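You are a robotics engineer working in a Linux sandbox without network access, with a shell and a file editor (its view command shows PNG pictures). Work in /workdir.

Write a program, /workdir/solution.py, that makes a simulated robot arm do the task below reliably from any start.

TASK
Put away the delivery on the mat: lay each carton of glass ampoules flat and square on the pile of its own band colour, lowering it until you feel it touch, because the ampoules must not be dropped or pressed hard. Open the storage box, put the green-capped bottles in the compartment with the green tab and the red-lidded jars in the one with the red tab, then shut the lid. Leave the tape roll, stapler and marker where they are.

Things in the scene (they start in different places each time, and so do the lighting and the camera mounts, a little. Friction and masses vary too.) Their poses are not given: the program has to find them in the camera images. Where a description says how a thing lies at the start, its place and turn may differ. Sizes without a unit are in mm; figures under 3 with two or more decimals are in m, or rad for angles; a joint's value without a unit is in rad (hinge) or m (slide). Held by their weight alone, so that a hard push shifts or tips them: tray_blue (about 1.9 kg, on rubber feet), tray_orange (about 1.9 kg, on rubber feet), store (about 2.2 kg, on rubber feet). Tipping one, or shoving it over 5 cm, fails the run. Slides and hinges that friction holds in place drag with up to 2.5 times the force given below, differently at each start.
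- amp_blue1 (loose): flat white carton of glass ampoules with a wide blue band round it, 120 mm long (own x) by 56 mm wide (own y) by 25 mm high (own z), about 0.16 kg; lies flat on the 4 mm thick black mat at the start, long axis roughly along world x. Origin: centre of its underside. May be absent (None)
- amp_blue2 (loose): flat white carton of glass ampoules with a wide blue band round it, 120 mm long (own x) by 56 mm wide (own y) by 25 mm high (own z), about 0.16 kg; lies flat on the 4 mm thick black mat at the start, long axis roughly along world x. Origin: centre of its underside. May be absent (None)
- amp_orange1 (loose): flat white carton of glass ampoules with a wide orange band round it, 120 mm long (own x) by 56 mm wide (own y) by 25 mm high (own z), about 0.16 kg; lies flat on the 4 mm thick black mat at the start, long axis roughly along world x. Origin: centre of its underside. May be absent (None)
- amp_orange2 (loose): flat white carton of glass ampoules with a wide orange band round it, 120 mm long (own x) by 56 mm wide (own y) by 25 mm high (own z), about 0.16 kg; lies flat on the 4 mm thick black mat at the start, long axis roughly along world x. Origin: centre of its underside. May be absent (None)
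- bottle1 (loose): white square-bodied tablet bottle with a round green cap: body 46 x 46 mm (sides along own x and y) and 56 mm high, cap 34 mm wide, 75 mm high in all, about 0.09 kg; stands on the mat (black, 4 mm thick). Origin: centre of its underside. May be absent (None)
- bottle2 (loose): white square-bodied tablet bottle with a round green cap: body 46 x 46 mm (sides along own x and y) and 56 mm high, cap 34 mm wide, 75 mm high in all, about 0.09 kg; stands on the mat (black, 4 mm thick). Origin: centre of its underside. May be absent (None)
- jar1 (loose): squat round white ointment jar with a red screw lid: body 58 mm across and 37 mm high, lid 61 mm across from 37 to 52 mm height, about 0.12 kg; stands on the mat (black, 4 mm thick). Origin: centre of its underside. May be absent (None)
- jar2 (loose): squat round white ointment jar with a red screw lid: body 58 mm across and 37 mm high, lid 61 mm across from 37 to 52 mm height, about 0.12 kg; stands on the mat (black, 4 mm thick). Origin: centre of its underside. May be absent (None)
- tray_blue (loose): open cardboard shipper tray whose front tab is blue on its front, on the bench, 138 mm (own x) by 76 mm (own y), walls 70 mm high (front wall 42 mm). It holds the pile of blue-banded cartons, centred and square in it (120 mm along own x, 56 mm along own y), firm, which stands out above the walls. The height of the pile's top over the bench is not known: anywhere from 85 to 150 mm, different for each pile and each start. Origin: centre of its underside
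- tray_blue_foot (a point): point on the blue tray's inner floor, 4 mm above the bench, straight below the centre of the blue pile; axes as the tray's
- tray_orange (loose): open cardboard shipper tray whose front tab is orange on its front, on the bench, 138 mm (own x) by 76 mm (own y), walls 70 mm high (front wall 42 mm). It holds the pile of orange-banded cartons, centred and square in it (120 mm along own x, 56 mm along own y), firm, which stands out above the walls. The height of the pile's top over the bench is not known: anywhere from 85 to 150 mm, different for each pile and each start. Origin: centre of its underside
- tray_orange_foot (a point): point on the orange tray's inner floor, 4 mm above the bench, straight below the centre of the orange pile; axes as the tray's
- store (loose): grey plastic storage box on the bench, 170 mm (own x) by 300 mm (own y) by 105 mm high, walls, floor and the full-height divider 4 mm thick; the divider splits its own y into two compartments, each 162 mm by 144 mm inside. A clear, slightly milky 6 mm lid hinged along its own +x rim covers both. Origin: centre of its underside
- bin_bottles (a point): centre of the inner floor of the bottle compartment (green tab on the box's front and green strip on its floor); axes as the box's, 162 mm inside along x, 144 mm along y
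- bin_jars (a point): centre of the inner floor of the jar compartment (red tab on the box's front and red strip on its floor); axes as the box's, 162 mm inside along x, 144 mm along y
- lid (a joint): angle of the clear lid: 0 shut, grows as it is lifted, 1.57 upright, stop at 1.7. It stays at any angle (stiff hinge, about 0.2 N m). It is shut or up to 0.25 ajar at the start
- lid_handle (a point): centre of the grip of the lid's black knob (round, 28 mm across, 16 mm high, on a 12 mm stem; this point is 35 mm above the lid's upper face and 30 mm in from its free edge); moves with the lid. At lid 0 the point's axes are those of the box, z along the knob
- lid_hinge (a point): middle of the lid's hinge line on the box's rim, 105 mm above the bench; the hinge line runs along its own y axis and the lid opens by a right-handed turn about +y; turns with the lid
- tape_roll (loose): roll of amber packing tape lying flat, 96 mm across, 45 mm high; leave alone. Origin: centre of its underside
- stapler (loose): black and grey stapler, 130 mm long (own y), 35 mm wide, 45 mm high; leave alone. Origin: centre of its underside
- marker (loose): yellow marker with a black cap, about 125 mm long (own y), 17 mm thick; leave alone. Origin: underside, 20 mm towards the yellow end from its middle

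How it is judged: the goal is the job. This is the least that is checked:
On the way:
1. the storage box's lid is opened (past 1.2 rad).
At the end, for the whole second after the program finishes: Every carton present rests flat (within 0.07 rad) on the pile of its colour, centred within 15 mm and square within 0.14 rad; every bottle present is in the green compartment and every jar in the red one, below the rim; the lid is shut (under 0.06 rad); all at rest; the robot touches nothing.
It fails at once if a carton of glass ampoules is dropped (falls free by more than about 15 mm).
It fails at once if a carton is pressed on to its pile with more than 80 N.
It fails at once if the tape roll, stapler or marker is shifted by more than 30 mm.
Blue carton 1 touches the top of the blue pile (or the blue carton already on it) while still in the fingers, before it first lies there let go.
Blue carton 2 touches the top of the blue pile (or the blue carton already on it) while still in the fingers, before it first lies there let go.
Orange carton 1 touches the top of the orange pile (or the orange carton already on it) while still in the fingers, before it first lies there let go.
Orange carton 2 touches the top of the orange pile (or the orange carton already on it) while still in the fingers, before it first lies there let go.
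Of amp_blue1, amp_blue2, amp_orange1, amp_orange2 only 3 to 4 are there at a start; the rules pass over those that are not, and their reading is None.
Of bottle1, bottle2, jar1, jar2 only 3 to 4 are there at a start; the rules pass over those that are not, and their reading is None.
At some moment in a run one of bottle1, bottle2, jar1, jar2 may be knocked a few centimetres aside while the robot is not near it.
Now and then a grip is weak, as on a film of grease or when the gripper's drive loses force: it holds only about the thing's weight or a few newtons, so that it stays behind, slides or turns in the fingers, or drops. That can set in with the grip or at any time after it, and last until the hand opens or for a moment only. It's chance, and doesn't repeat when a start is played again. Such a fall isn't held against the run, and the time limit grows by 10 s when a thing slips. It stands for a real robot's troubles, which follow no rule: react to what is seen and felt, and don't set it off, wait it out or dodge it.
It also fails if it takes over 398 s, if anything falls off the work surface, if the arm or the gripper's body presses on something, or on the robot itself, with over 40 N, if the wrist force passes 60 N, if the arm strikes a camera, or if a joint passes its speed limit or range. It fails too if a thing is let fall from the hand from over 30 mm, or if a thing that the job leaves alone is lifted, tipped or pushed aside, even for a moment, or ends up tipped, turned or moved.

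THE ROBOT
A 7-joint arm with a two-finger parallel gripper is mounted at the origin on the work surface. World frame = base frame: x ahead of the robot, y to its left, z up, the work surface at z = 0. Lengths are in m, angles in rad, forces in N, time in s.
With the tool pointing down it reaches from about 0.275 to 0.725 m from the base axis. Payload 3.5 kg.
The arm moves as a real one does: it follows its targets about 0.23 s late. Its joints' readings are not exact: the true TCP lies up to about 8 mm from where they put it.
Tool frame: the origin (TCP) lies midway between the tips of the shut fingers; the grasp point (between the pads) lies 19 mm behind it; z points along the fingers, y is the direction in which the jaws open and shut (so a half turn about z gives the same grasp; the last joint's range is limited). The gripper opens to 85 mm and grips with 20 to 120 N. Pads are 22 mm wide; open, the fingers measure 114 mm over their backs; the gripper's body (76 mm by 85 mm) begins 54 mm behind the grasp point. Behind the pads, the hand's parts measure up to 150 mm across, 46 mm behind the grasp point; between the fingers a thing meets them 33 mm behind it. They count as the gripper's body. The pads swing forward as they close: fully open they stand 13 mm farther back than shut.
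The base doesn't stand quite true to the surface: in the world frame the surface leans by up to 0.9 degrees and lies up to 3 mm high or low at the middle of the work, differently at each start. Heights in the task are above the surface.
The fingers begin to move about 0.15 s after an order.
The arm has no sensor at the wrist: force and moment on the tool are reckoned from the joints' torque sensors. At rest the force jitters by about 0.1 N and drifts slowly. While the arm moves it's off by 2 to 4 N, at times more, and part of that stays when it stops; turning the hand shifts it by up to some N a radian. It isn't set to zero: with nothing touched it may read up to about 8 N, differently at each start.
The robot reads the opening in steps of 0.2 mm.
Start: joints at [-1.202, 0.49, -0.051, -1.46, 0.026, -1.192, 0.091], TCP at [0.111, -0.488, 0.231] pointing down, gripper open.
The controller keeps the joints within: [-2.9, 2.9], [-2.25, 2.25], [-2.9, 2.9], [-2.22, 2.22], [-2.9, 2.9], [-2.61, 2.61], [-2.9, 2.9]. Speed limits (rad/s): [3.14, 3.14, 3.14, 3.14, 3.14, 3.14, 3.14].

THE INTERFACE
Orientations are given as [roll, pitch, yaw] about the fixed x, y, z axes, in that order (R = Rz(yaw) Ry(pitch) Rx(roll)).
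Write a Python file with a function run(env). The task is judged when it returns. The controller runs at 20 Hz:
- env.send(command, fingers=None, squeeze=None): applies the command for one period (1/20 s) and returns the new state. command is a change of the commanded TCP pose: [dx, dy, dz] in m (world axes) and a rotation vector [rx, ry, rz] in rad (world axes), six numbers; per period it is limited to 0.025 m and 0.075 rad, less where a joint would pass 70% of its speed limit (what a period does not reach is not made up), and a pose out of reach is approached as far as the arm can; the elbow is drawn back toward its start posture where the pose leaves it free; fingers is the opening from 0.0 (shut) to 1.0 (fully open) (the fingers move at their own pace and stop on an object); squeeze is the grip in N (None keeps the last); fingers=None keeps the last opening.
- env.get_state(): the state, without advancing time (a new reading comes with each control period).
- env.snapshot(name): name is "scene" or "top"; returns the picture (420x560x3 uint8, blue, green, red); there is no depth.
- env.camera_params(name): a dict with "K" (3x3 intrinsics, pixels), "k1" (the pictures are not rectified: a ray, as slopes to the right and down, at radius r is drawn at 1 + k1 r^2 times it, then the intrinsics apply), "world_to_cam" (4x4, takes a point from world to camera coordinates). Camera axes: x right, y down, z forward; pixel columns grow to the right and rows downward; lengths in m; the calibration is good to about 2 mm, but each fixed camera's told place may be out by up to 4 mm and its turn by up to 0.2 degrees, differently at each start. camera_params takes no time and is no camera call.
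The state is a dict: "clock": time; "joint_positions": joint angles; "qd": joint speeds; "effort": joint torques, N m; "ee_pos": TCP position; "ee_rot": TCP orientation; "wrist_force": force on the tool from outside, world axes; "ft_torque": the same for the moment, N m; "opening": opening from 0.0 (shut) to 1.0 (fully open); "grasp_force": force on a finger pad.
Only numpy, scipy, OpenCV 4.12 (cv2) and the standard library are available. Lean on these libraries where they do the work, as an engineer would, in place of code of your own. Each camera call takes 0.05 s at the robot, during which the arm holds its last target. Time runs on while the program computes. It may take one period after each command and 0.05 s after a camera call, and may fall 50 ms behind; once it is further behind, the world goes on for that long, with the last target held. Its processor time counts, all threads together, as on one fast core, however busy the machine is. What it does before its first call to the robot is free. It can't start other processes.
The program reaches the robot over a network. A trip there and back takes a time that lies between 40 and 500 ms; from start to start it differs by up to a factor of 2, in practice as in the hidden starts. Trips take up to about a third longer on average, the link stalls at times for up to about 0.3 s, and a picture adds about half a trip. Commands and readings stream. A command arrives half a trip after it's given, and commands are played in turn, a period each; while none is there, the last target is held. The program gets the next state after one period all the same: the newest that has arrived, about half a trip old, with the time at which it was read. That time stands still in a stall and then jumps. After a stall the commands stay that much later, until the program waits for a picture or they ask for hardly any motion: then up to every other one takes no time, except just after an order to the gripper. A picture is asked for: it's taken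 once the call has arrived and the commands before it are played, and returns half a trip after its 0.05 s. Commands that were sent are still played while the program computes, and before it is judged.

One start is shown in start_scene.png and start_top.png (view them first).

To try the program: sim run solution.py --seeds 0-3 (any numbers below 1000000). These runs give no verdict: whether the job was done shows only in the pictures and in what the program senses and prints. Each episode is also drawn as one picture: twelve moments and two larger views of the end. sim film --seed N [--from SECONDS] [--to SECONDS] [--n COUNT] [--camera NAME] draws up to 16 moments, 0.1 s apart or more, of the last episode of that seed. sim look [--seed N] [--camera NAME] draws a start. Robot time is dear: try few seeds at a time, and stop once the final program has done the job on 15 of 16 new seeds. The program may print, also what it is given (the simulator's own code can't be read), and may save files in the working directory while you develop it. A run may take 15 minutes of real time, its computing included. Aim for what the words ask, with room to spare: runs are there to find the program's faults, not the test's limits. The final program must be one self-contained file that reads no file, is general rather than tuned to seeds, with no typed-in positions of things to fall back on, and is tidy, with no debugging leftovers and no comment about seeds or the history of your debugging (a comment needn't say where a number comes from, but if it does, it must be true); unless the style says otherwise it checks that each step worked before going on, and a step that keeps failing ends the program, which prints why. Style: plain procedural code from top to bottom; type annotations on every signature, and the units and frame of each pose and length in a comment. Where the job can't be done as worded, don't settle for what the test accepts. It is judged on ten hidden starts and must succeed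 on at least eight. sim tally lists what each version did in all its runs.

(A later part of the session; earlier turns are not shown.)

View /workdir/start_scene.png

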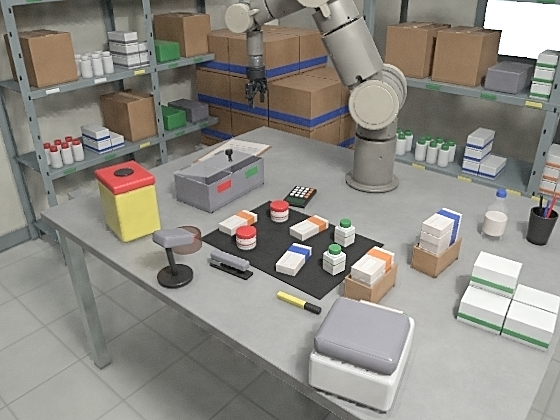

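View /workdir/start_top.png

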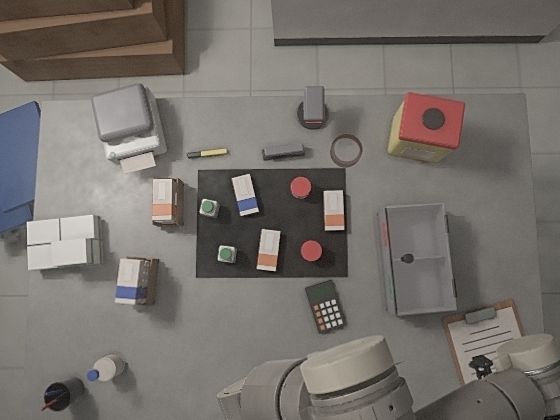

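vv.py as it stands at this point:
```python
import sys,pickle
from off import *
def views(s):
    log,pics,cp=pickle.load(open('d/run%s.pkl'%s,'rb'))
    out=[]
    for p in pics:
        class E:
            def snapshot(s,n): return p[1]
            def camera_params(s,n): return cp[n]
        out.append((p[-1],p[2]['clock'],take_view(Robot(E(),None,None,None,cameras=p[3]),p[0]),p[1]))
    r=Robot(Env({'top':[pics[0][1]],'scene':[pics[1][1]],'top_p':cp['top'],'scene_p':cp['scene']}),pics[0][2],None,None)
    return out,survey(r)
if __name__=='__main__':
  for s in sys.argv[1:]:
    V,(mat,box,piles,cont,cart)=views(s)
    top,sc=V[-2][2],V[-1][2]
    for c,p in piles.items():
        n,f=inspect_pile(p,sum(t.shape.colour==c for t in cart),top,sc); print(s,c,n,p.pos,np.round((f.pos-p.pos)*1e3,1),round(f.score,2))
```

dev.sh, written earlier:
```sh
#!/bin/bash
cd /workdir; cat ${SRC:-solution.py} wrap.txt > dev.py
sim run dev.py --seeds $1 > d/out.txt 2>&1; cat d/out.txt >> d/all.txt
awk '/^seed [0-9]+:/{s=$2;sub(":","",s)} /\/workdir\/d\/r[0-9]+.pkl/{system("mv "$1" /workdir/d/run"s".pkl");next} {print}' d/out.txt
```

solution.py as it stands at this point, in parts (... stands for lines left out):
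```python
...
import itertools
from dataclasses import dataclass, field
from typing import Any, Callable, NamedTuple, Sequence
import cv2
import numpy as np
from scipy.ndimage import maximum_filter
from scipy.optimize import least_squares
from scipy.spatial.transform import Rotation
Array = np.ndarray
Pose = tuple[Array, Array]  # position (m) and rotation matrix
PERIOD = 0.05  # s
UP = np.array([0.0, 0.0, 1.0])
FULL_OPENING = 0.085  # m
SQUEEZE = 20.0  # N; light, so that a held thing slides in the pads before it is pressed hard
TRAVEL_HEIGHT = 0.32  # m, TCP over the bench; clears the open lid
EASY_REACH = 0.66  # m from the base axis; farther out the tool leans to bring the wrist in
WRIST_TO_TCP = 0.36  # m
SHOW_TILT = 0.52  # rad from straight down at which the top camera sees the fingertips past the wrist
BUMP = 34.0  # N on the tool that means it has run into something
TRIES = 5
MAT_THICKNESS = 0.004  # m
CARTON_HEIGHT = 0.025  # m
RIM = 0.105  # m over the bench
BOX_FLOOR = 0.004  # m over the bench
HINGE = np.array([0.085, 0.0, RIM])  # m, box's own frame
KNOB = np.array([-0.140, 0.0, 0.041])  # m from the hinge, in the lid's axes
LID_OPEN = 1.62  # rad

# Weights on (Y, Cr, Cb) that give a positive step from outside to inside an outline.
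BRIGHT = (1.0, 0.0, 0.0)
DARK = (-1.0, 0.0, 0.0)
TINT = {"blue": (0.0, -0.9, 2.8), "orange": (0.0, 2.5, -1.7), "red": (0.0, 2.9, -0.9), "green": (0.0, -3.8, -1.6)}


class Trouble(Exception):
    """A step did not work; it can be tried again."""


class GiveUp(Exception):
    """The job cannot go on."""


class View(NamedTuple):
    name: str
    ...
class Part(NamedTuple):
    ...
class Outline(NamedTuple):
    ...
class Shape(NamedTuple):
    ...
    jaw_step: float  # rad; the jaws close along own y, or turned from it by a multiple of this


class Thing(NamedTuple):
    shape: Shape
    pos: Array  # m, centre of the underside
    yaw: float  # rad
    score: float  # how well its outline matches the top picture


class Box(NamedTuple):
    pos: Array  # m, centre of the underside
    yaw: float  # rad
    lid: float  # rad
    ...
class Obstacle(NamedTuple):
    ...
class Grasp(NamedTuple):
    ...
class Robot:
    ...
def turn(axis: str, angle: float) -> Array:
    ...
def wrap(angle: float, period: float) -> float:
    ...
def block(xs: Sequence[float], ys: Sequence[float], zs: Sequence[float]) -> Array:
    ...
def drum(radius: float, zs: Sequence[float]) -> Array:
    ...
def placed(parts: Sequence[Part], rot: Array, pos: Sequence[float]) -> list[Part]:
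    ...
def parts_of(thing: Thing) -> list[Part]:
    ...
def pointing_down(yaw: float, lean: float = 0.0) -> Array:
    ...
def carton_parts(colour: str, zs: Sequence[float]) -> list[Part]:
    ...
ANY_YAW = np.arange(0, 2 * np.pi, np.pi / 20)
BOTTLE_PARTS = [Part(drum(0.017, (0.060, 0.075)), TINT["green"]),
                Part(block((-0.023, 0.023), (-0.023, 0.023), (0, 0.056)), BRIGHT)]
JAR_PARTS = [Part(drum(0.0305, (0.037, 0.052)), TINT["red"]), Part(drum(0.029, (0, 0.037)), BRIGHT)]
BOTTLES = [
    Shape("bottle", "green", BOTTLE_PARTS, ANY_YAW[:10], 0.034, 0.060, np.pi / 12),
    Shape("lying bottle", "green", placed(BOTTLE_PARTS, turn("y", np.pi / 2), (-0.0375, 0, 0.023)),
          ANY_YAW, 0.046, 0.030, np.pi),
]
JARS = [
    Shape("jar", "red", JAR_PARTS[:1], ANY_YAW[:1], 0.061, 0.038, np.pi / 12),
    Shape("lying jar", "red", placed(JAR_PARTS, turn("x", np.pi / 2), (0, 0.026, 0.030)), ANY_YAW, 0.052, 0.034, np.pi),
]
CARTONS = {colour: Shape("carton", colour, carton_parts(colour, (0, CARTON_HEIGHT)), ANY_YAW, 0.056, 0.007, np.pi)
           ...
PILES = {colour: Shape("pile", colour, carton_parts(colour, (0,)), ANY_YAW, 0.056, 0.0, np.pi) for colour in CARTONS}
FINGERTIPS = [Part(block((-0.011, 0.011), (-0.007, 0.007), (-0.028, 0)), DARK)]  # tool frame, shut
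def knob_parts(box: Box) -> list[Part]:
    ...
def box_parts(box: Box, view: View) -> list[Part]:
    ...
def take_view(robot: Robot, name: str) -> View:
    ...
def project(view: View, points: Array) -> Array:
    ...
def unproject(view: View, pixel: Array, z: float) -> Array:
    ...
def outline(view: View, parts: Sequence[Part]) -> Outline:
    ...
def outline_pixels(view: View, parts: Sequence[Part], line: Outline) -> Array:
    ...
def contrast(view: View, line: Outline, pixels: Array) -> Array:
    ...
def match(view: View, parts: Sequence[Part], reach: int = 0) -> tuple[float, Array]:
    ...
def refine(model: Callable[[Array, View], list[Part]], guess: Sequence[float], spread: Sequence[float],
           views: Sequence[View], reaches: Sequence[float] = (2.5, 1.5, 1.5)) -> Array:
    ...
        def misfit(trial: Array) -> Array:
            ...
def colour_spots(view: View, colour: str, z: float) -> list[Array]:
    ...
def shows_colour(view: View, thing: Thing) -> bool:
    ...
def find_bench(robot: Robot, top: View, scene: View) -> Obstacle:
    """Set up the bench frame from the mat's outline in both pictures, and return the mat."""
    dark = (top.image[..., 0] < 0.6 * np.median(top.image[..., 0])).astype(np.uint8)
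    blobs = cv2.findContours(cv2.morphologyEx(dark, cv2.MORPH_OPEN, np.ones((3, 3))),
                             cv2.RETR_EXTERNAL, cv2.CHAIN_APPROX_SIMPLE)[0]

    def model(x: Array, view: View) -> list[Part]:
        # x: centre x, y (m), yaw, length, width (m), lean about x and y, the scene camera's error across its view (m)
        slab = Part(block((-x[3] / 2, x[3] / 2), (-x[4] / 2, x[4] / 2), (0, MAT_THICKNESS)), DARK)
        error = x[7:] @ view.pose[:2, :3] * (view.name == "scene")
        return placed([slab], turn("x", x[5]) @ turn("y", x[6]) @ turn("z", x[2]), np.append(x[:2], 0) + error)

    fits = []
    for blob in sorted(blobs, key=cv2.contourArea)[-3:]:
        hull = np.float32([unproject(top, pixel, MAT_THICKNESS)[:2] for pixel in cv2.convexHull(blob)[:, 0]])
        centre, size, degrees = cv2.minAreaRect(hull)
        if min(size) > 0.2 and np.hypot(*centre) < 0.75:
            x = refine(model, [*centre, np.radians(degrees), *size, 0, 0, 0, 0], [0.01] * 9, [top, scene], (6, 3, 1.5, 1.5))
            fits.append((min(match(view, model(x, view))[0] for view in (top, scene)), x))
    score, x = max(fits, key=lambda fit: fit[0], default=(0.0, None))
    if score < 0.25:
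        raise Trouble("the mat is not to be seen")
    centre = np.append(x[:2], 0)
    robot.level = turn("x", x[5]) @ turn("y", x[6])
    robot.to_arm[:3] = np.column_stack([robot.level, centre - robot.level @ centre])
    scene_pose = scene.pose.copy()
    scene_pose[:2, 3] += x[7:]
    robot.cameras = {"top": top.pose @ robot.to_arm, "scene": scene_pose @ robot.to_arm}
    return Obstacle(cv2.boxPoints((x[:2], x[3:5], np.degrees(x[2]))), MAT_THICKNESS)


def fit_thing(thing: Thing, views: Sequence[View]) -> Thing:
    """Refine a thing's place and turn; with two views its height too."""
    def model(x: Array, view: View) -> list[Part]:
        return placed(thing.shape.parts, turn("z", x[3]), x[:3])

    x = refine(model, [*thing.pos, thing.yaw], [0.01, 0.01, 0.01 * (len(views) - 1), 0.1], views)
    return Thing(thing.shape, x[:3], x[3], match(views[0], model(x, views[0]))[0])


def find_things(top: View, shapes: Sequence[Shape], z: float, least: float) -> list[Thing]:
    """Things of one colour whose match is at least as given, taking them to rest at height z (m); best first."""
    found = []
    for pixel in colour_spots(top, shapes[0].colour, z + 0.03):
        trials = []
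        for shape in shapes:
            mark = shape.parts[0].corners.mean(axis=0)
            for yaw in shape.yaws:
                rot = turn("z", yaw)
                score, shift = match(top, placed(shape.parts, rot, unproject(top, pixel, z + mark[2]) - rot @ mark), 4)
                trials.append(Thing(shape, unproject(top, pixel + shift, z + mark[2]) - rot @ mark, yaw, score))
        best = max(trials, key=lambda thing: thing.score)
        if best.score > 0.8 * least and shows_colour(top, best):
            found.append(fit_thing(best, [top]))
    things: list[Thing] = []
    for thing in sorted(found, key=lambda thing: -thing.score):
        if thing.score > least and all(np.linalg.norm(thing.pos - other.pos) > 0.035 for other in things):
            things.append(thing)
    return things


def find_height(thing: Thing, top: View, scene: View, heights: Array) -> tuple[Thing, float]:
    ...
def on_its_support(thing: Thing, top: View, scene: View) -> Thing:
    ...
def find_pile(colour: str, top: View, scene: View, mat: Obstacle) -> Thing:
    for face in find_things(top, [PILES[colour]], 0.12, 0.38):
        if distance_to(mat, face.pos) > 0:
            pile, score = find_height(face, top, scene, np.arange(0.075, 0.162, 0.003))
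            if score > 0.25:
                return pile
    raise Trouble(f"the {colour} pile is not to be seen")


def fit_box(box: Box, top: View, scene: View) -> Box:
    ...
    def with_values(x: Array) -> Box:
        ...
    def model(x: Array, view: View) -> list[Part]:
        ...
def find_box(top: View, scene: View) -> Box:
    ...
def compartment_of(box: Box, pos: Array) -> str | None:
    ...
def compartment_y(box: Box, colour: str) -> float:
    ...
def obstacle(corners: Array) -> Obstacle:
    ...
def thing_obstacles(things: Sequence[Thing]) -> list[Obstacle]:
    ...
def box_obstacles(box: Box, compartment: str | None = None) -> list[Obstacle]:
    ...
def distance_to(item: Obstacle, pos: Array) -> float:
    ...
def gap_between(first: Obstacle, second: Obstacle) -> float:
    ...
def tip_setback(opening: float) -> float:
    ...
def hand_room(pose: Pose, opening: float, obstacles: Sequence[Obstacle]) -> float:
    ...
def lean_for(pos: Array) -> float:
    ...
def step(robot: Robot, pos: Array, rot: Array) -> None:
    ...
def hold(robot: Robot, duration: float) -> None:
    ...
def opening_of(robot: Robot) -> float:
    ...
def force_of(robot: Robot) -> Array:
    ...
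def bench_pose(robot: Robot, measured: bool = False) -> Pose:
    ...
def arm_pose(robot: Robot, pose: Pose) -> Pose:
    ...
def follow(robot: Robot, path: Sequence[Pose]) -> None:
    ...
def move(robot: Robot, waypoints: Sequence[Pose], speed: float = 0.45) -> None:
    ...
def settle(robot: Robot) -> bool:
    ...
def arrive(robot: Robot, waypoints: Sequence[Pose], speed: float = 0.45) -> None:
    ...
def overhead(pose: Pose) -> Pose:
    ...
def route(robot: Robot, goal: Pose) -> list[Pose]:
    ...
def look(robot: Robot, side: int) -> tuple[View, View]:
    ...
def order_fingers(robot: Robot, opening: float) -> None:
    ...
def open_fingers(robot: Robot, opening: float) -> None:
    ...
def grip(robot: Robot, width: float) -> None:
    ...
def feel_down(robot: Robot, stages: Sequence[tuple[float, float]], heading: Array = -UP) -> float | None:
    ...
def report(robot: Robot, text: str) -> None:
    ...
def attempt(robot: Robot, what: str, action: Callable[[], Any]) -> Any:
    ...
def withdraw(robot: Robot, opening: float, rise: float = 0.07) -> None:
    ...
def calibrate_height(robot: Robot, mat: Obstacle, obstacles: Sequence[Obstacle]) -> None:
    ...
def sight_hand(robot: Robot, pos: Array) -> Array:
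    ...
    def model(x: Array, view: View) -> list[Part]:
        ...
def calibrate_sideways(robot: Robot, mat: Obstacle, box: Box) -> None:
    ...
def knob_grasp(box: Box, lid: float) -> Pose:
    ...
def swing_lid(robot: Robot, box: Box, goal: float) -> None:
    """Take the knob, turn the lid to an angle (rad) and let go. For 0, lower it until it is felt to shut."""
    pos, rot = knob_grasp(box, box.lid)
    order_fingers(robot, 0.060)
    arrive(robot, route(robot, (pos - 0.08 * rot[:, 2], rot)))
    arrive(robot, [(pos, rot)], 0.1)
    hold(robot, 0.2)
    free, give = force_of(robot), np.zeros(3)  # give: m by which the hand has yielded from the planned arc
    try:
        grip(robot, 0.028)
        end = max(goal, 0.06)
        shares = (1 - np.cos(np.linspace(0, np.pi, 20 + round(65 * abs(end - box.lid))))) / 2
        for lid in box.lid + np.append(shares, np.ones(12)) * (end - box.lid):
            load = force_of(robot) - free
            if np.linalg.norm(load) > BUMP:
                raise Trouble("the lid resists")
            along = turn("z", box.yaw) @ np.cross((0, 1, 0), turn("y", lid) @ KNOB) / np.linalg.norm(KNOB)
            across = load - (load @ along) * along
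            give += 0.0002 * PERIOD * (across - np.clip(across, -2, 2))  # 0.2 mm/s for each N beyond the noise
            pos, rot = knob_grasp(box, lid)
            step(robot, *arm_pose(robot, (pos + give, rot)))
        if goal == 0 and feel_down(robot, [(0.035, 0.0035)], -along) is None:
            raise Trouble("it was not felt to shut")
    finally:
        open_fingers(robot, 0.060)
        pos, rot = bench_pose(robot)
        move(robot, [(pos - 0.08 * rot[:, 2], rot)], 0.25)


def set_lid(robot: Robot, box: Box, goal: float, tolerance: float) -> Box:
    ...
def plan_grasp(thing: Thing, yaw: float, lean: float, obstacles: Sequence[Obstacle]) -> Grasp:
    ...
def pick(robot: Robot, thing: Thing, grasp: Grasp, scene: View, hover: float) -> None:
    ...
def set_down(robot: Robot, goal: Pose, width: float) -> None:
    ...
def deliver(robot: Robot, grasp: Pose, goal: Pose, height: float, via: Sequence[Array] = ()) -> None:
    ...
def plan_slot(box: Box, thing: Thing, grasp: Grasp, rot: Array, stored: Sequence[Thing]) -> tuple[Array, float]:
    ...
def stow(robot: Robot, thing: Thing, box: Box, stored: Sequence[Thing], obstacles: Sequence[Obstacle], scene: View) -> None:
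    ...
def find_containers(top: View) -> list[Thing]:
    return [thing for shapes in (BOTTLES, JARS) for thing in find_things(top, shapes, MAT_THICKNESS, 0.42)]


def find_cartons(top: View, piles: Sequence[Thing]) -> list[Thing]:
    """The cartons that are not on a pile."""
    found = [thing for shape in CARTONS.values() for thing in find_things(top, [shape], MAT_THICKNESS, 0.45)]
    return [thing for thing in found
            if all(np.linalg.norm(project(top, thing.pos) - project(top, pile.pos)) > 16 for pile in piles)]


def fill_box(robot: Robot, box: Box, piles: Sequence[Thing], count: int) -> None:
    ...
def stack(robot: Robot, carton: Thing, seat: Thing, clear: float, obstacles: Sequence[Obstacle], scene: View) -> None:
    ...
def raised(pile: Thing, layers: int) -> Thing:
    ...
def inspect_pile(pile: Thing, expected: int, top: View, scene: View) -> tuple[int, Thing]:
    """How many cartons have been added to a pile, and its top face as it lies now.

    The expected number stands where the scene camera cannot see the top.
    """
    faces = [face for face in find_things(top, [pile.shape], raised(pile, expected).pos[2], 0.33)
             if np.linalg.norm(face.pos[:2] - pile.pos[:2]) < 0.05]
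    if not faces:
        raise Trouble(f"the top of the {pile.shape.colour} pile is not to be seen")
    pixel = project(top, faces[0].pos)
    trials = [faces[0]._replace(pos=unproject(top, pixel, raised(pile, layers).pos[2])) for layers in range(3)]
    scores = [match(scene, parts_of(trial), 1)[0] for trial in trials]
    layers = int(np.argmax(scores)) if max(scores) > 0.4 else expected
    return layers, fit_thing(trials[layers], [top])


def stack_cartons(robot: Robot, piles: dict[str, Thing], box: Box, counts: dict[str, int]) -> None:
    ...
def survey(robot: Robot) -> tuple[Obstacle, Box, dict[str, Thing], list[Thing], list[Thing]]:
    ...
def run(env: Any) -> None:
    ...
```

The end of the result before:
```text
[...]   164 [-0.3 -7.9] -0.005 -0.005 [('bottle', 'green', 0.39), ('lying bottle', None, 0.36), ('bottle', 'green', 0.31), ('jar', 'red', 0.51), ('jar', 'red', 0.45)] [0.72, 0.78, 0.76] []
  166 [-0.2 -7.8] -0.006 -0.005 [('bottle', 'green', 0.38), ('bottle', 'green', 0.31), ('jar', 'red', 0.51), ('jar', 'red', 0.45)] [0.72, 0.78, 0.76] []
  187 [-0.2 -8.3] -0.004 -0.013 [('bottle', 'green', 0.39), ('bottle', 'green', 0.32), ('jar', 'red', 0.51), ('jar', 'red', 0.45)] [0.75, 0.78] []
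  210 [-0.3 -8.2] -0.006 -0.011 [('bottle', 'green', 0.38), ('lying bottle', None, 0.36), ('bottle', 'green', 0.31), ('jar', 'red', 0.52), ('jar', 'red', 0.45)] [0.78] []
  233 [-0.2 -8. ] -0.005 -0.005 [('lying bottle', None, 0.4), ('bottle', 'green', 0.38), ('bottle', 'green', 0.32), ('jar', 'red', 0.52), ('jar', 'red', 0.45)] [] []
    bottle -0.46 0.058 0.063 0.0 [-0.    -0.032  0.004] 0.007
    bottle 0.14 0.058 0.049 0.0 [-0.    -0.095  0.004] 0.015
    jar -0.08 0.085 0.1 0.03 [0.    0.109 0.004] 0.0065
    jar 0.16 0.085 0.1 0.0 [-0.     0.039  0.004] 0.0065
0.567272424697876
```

```bash
cd /workdir; cat > t6.py <<'E'
from vv import *
for s in sys.argv[1:]:
    V,(mat,box,piles,cont,cart)=views(s)
    L=[v for v in V if v[0]=='look' and v[2].name=='top']; print('seed',s)
    for a in L[1:8:2]:
        top=a[2]
        if fit_box(box,top,V[[id(v) for v in V].index(id(a))+1][2]).lid<1: continue
        th=[t for sh in (BOTTLES,JARS) for t in find_things(top,sh,.004,.2)]
        def Y(t):
            u=project(top,parts_of(t)[0].corners.mean(0)).astype(int);c=top.image[u[1],u[0]]; return int(c[0]),int(np.hypot(*c[1:]))
        print(' ',[(t.shape.name,compartment_of(box,t.pos),[round(match(top,[p])[0],2) for p in parts_of(t)],Y(t)) for t in th if t.score<.6])
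E
python3 t6.py 0 1 2 3 4
```

```text
seed 0
  [('lying jar', None, [0.37, 0.19], (78, 18))]
  [('bottle', 'green', [0.52, 0.64], (133, 18)), ('bottle', 'green', [0.48, 0.6], (131, 16)), ('lying jar', None, [0.37, 0.19], (80, 18))]
seed 1
  [('lying jar', None, [0.39, 0.11], (78, 18))]
  [('bottle', 'green', [0.48, 0.55], (110, 17)), ('lying jar', None, [0.4, 0.14], (82, 20))]
  [('bottle', 'green', [0.49, 0.57], (109, 17)), ('bottle', 'green', [0.49, 0.43], (112, 18)), ('lying jar', None, [0.39, 0.13], (78, 18))]
  [('bottle', 'green', [0.48, 0.57], (105, 17)), ('bottle', 'green', [0.5, 0.45], (110, 18)), ('lying jar', None, [0.4, 0.14], (82, 19))]
seed 2
  [('lying jar', None, [0.36, 0.16], (102, 14))]
  [('bottle', 'green', [0.54, 0.6], (111, 19)), ('lying jar', None, [0.36, 0.14], (95, 14))]
seed 3
  [('lying jar', None, [0.37, 0.17], (119, 12))]
  [('lying jar', None, [0.36, 0.18], (75, 14))]
seed 4
  [('lying bottle', None, [0.27, 0.46], (92, 11)), ('lying bottle', 'green', [0.45, 0.2], (130, 15)), ('lying jar', 'red', [0.41, 0.16], (122, 27))]
  [('bottle', 'green', [0.58, 0.53], (139, 23)), ('bottle', 'green', [0.55, 0.49], (138, 22)), ('lying bottle', None, [0.26, 0.46], (93, 11)), ('lying bottle', 'green', [0.43, 0.28], (130, 15)), ('lying jar', 'red', [0.41, 0.19], (120, 23))]
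  [('bottle', 'green', [0.57, 0.54], (137, 22)), ('bottle', 'green', [0.56, 0.5], (138, 22)), ('lying bottle', None, [0.27, 0.46], (94, 11)), ('lying jar', 'red', [0.39, 0.12], (121, 23))]
```

```bash
cd /workdir; python3 - <<'E'
exec(open('ed.py').read())
rep("match(views[0], model(x, views[0]))[0])","min(match(views[0], [part])[0] for part in model(x, views[0])))")
rep("score: float  # how well its outline matches the top picture","score: float  # how well its outline shows in the top picture")
rep('"""Refine a thing\'s place and turn; with two views its height too."""','"""Refine a thing\'s place and turn, with two views its height too, and score it by its weakest part."""')
rep("def find_things(top: View, shapes: Sequence[Shape], z: float, least: float)","def find_things(top: View, shapes: Sequence[Shape], z: float)")
rep('"""Things of one colour whose match is at least as given, taking them to rest at height z (m); best first."""','"""The things of one colour, taking them to rest at height z (m); best first."""')
rep("best.score > 0.8 * least","best.score > 0.8 * GOOD_MATCH");rep("thing.score > least","thing.score > GOOD_MATCH")
rep("0.12, 0.38)","0.12)");rep("MAT_THICKNESS, 0.42)","MAT_THICKNESS)");rep("MAT_THICKNESS, 0.45)","MAT_THICKNESS)");rep(".pos[2], 0.33)",".pos[2])")
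rep("BRIGHT = (1.0","BRIGHT = (1.0")
rep("\n\n\nclass Trouble","\nGOOD_MATCH = 0.35  # least score, out of 1, at which an outline counts as a thing\n\n\nclass Trouble")
rep('''        for lid in box.lid + np.append(shares, np.ones(12)) * (end - box.lid):
''','''        angles = box.lid + np.append(shares, np.ones(12)) * (end - box.lid)
        for lid, turned in zip(angles[1:], np.abs(np.diff(angles))):
''')
between("            give += ","            pos, rot = knob_grasp(box, lid)","            give += 0.0012 * turned * (across - np.clip(across, -1.5, 1.5))  # 1.2 mm per rad and N beyond the noise\n")
rep("round(65 * abs","round(80 * abs")
save()
E
cat > t7.py <<'E'
from vv import *
S.GOOD_MATCH=.2
for i in range(12):
    d=pickle.load(open('d/s%d.pkl'%i,'rb')); top,sc=pickle.load(open('d/v%d.pkl'%i,'rb')); top=take_view(Robot(Env(d),0,0,0),'top')
    print([round(t.score,2) for t in find_containers(top)],[(round(t.score,2),round(float(t.pos[1]),2)) for c in PILES for t in find_things(top,[PILES[c]],.12)],[round(t.score,2) for t in find_cartons(top,[])])
E
python3 t7.py;  python3 vv.py 0 1 2 3 4; time ./dev.sh 5-8
```

```text
[0.57, 0.56, 0.68] [(0.59, 0.2), (0.58, -0.02), (0.57, 0.37), (0.63, 0.09), (0.58, 0.34)] [0.6, 0.59, 0.43, 0.64, 0.55]
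[0.58, 0.57, 0.7, 0.69] [(0.62, 0.09), (0.62, 0.37), (0.59, -0.13), (0.65, 0.21), (0.64, 0.21), (0.62, 0.37), (0.22, 0.34)] [0.63, 0.6, 0.49, 0.66, 0.64, 0.58]
[0.56, 0.65, 0.65] [(0.59, 0.1), (0.58, 0.41), (0.56, 0.18), (0.63, -0.02), (0.63, -0.1), (0.49, 0.42), (0.24, -0.61)] [0.6, 0.56, 0.47, 0.64, 0.63, 0.5]
[0.58, 0.57, 0.66] [(0.53, 0.05), (0.52, 0.36), (0.63, -0.03), (0.62, 0.15), (0.59, 0.38)] [0.54, 0.52, 0.64, 0.62, 0.51]
[0.56, 0.5, 0.26, 0.64, 0.63] [(0.56, 0.34), (0.49, -0.03), (0.63, -0.14), (0.62, 0.19), (0.61, 0.35)] [0.57, 0.5, 0.63, 0.63, 0.48, 0.22, 0.21, 0.21]
[0.59, 0.58, 0.68, 0.68] [(0.6, -0.03), (0.59, -0.12), (0.58, 0.43), (0.63, 0.18), (0.54, 0.37)] [0.6, 0.6, 0.56, 0.63, 0.55]
[0.56, 0.48, 0.67, 0.63] [(0.57, 0.33), (0.47, -0.14), (0.45, -0.03), (0.6, 0.2), (0.58, 0.44), (0.55, -0.05), (0.26, -0.49)] [0.48, 0.47, 0.45, 0.6, 0.55, 0.47]
[0.58, 0.58, 0.68, 0.68] [(0.59, 0.35), (0.59, 0.08), (0.59, -0.14), (0.62, 0.19), (0.61, 0.08), (0.59, 0.37), (0.24, -0.48)] [0.59, 0.59, 0.53, 0.62, 0.62, 0.54, 0.21]
[0.55, 0.65, 0.65] [(0.52, 0.19), (0.46, 0.44), (0.58, 0.11), (0.57, -0.11), (0.53, 0.34), (0.27, -0.48), (0.26, -0.61)] [0.53, 0.4, 0.58, 0.58, 0.53, 0.2]
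[0.6, 0.59, 0.63] [(0.54, 0.34), (0.53, -0.01), (0.53, -0.03), (0.63, 0.06), (0.62, -0.11), (0.57, 0.37)] [0.54, 0.54, 0.54, 0.63, 0.63, 0.55]
[0.53, 0.52, 0.64, 0.64] [(0.58, 0.35), (0.57, -0.14), (0.56, -0.15), (0.6, 0.2), (0.59, 0.36), (0.22, -0.49)] [0.58, 0.56, 0.45, 0.6, 0.49]
[0.56, 0.54, 0.58, 0.57, 0.22] [(0.62, 0.34), (0.61, 0.07), (0.58, 0.06), (0.64, -0.04), (0.59, 0.34), (0.22, -0.48)] [0.62, 0.58, 0.54, 0.65, 0.57, 0.22]
0 blue 2 [0.6098 0.3599 0.1421] [-0.6  0.2 50. ] 0.6
0 orange 1 [0.4302 0.3499 0.0999] [ 0.1 -0.7 25. ] 0.59
1 blue 2 [0.5895 0.3702 0.1284] [ 2.6  0.8 50. ] 0.6
1 orange 2 [0.4146 0.3605 0.1355] [-0.1 -0.7 50. ] 0.6
2 blue 2 [0.3607 0.422  0.0869] [-1.1  3.7 50. ] 0.58
2 orange 2 [0.5887 0.4188 0.1291] [-2.7  5.8 50. ] 0.54
3 blue 1 [0.592  0.3596 0.1112] [ 0.1  0.6 25. ] 0.52
3 orange 2 [0.3921 0.3797 0.1168] [ 1.1 -0.6 50. ] 0.61
4 blue 1 [0.5816 0.3454 0.1102] [ 1.9 -1.4 25. ] 0.51
4 orange 2 [0.421  0.35   0.1342] [ 1.7 -2.1 50. ] 0.56
seed 5: ran (223.89 s, 8.62 s of it while the program computed)
  peaks (forces smoothed over 0.04 s; joint_speed as a share of its limit): {'wrist_N': 20.21, 'joint_speed': 0.58}
  printed:
     17 s: mat felt 2.0 mm above where it was seen
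     21 s: fingertips seen [-3.8  6.9] mm from their told place (match 0.58)
     26 s: fingertips seen [0.2 2.6] mm from their told place (match 0.41)
     43 s: the lid stands at 1.620 rad
     45 s: stowing a bottle
     63 s: touch felt 0.7 mm above the expected height
     66 s: stowing a bottle
     85 s: touch felt 1.0 mm above the expected height
     89 s: stowing a jar
    107 s: touch felt 1.7 mm above the expected height
    110 s: stowing a jar
    128 s: touch felt 2.1 mm above the expected height
    156 s: the lid stands at 0.001 rad
    157 s: taking a carton to the orange pile
    174 s: touch felt -0.8 mm above the expected height
    178 s: it lies 3.3 mm and 0.001 rad off the pile
    178 s: taking a carton to the blue pile
    196 s: touch felt -1.1 mm above the expected height
    199 s: it lies 2.4 mm and 0.002 rad off the pile
    199 s: taking a carton to the blue pile
    217 s: touch felt -1.2 mm above the expected height
    221 s: it lies 0.2 mm and 0.002 rad off the pile
    221 s: everything is put away
seed 6: ran (169.19 s, 7.35 s of it while the program computed)
  peaks (forces smoothed over 0.04 s; joint_speed as a share of its limit): {'wrist_N': 35.82, 'joint_speed': 0.53}
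  printed:
     17 s: mat felt 4.5 mm above where it was seen
     21 s: fingertips seen [-5.2  3.6] mm from their told place (match 0.33)
     26 s: fingertips seen [ 5.5 -1.4] mm from their told place (match 0.50)
     45 s: the lid stands at 1.594 rad
     47 s: stowing a bottle
     65 s: touch felt 1.3 mm above the expected height
     68 s: stowing a lying bottle
    105 s: it slid in the fingers as it was set down
    109 s: stowing a jar
    130 s: touch felt 1.7 mm above the expected height
    133 s: stowing a jar
    154 s: touch felt 1.9 mm above the expected height
    157 s: 1 of the bottles and jars cannot be found
    159 s: 1 of the bottles and jars cannot be found
    161 s: 1 of the bottles and jars cannot be found
    163 s: 1 of the bottles and jars cannot be found
    165 s: 1 of the bottles and jars cannot be found
    166 s: 1 of the bottles and jars cannot be found
    166 s: stopping: stowing the bottles and jars keeps failing
seed 7: ran (263.87 s, 11.27 s of it while the program computed)
  peaks (forces smoothed over 0.04 s; joint_speed as a share of its limit): {'wrist_N': 27.38, 'joint_speed': 0.55}
  printed:
     17 s: mat felt 3.7 mm above where it was seen
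     21 s: fingertips seen [-4.5  3.4] mm from their told place (match 0.43)
     26 s: fingertips seen [ 3.  -1.3] mm from their told place (match 0.27)
     45 s: the lid stands at 1.601 rad
     47 s: stowing a bottle
     65 s: touch felt 1.0 mm above the expected height
     69 s: stowing a bottle
     87 s: touch felt 3.3 mm above the expected height
     91 s: stowing a jar
    110 s: touch felt 1.9 mm above the expected height
    114 s: stowing a jar
    141 s: it slid in the fingers as it was set down
    169 s: the lid stands at -0.003 rad
    171 s: taking a carton to the orange pile
    190 s: touch felt 0.5 mm above the expected height
    193 s: it lies 2.7 mm and 0.015 rad off the pile
    193 s: taking a carton to the blue pile
    212 s: touch felt -1.0 mm above the expected height
    216 s: it lies 0.5 mm and 0.017 rad off the pile
    216 s: taking a carton to the orange pile
    234 s: touch felt -0.9 mm above the expected height
    237 s: it lies 0.3 mm and 0.010 rad off the pile
    237 s: taking a carton to the blue pile
    257 s: touch felt -1.0 mm above the expected height
    260 s: it lies 0.6 mm and 0.009 rad off the pile
    260 s: everything is put away
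seed 8: ran (222.51 s, 9.6 s of it while the program computed)
  peaks (forces smoothed over 0.04 s; joint_speed as a share of its limit): {'wrist_N': 24.87, 'joint_speed': 0.53}
  printed:
     17 s: mat felt 1.5 mm above where it was seen
     22 s: fingertips seen [-1.3  4.3] mm from their told place (match 0.37)
     26 s: fingertips seen [4.6 2.1] mm from their told place (match 0.69)
     45 s: the lid stands at 1.620 rad
     47 s: stowing a bottle
     66 s: touch felt 0.2 mm above the expected height
     69 s: stowing a jar
     79 s: it slipped out of the fingers
     82 s: stowing a jar
    101 s: touch felt 0.9 mm above the expected height
    105 s: stowing a jar
    126 s: touch felt 0.5 mm above the expected height
    153 s: the lid stands at 0.008 rad
    155 s: taking a carton to the orange pile
    172 s: touch felt 0.7 mm above the expected height
    176 s: it lies 0.7 mm and 0.003 rad off the pile
    176 s: taking a carton to the blue pile
    194 s: touch felt -0.7 mm above the expected height
    197 s: it lies 0.9 mm and 0.011 rad off the pile
    197 s: taking a carton to the orange pile
    216 s: touch felt 0.2 mm above the expected height
    219 s: it lies 0.8 mm and 0.000 rad off the pile
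    219 s: everything is put away
seed 5 drawn, picture: /workdir/pics/film_23_5.png
seed 6 drawn, picture: /workdir/pics/film_23_6.png
seed 7 drawn, picture: /workdir/pics/film_23_7.png
seed 8 drawn, picture: /workdir/pics/film_23_8.png
4 run

real	6m48.210s
user	0m0.063s
sys	0m0.030s
```

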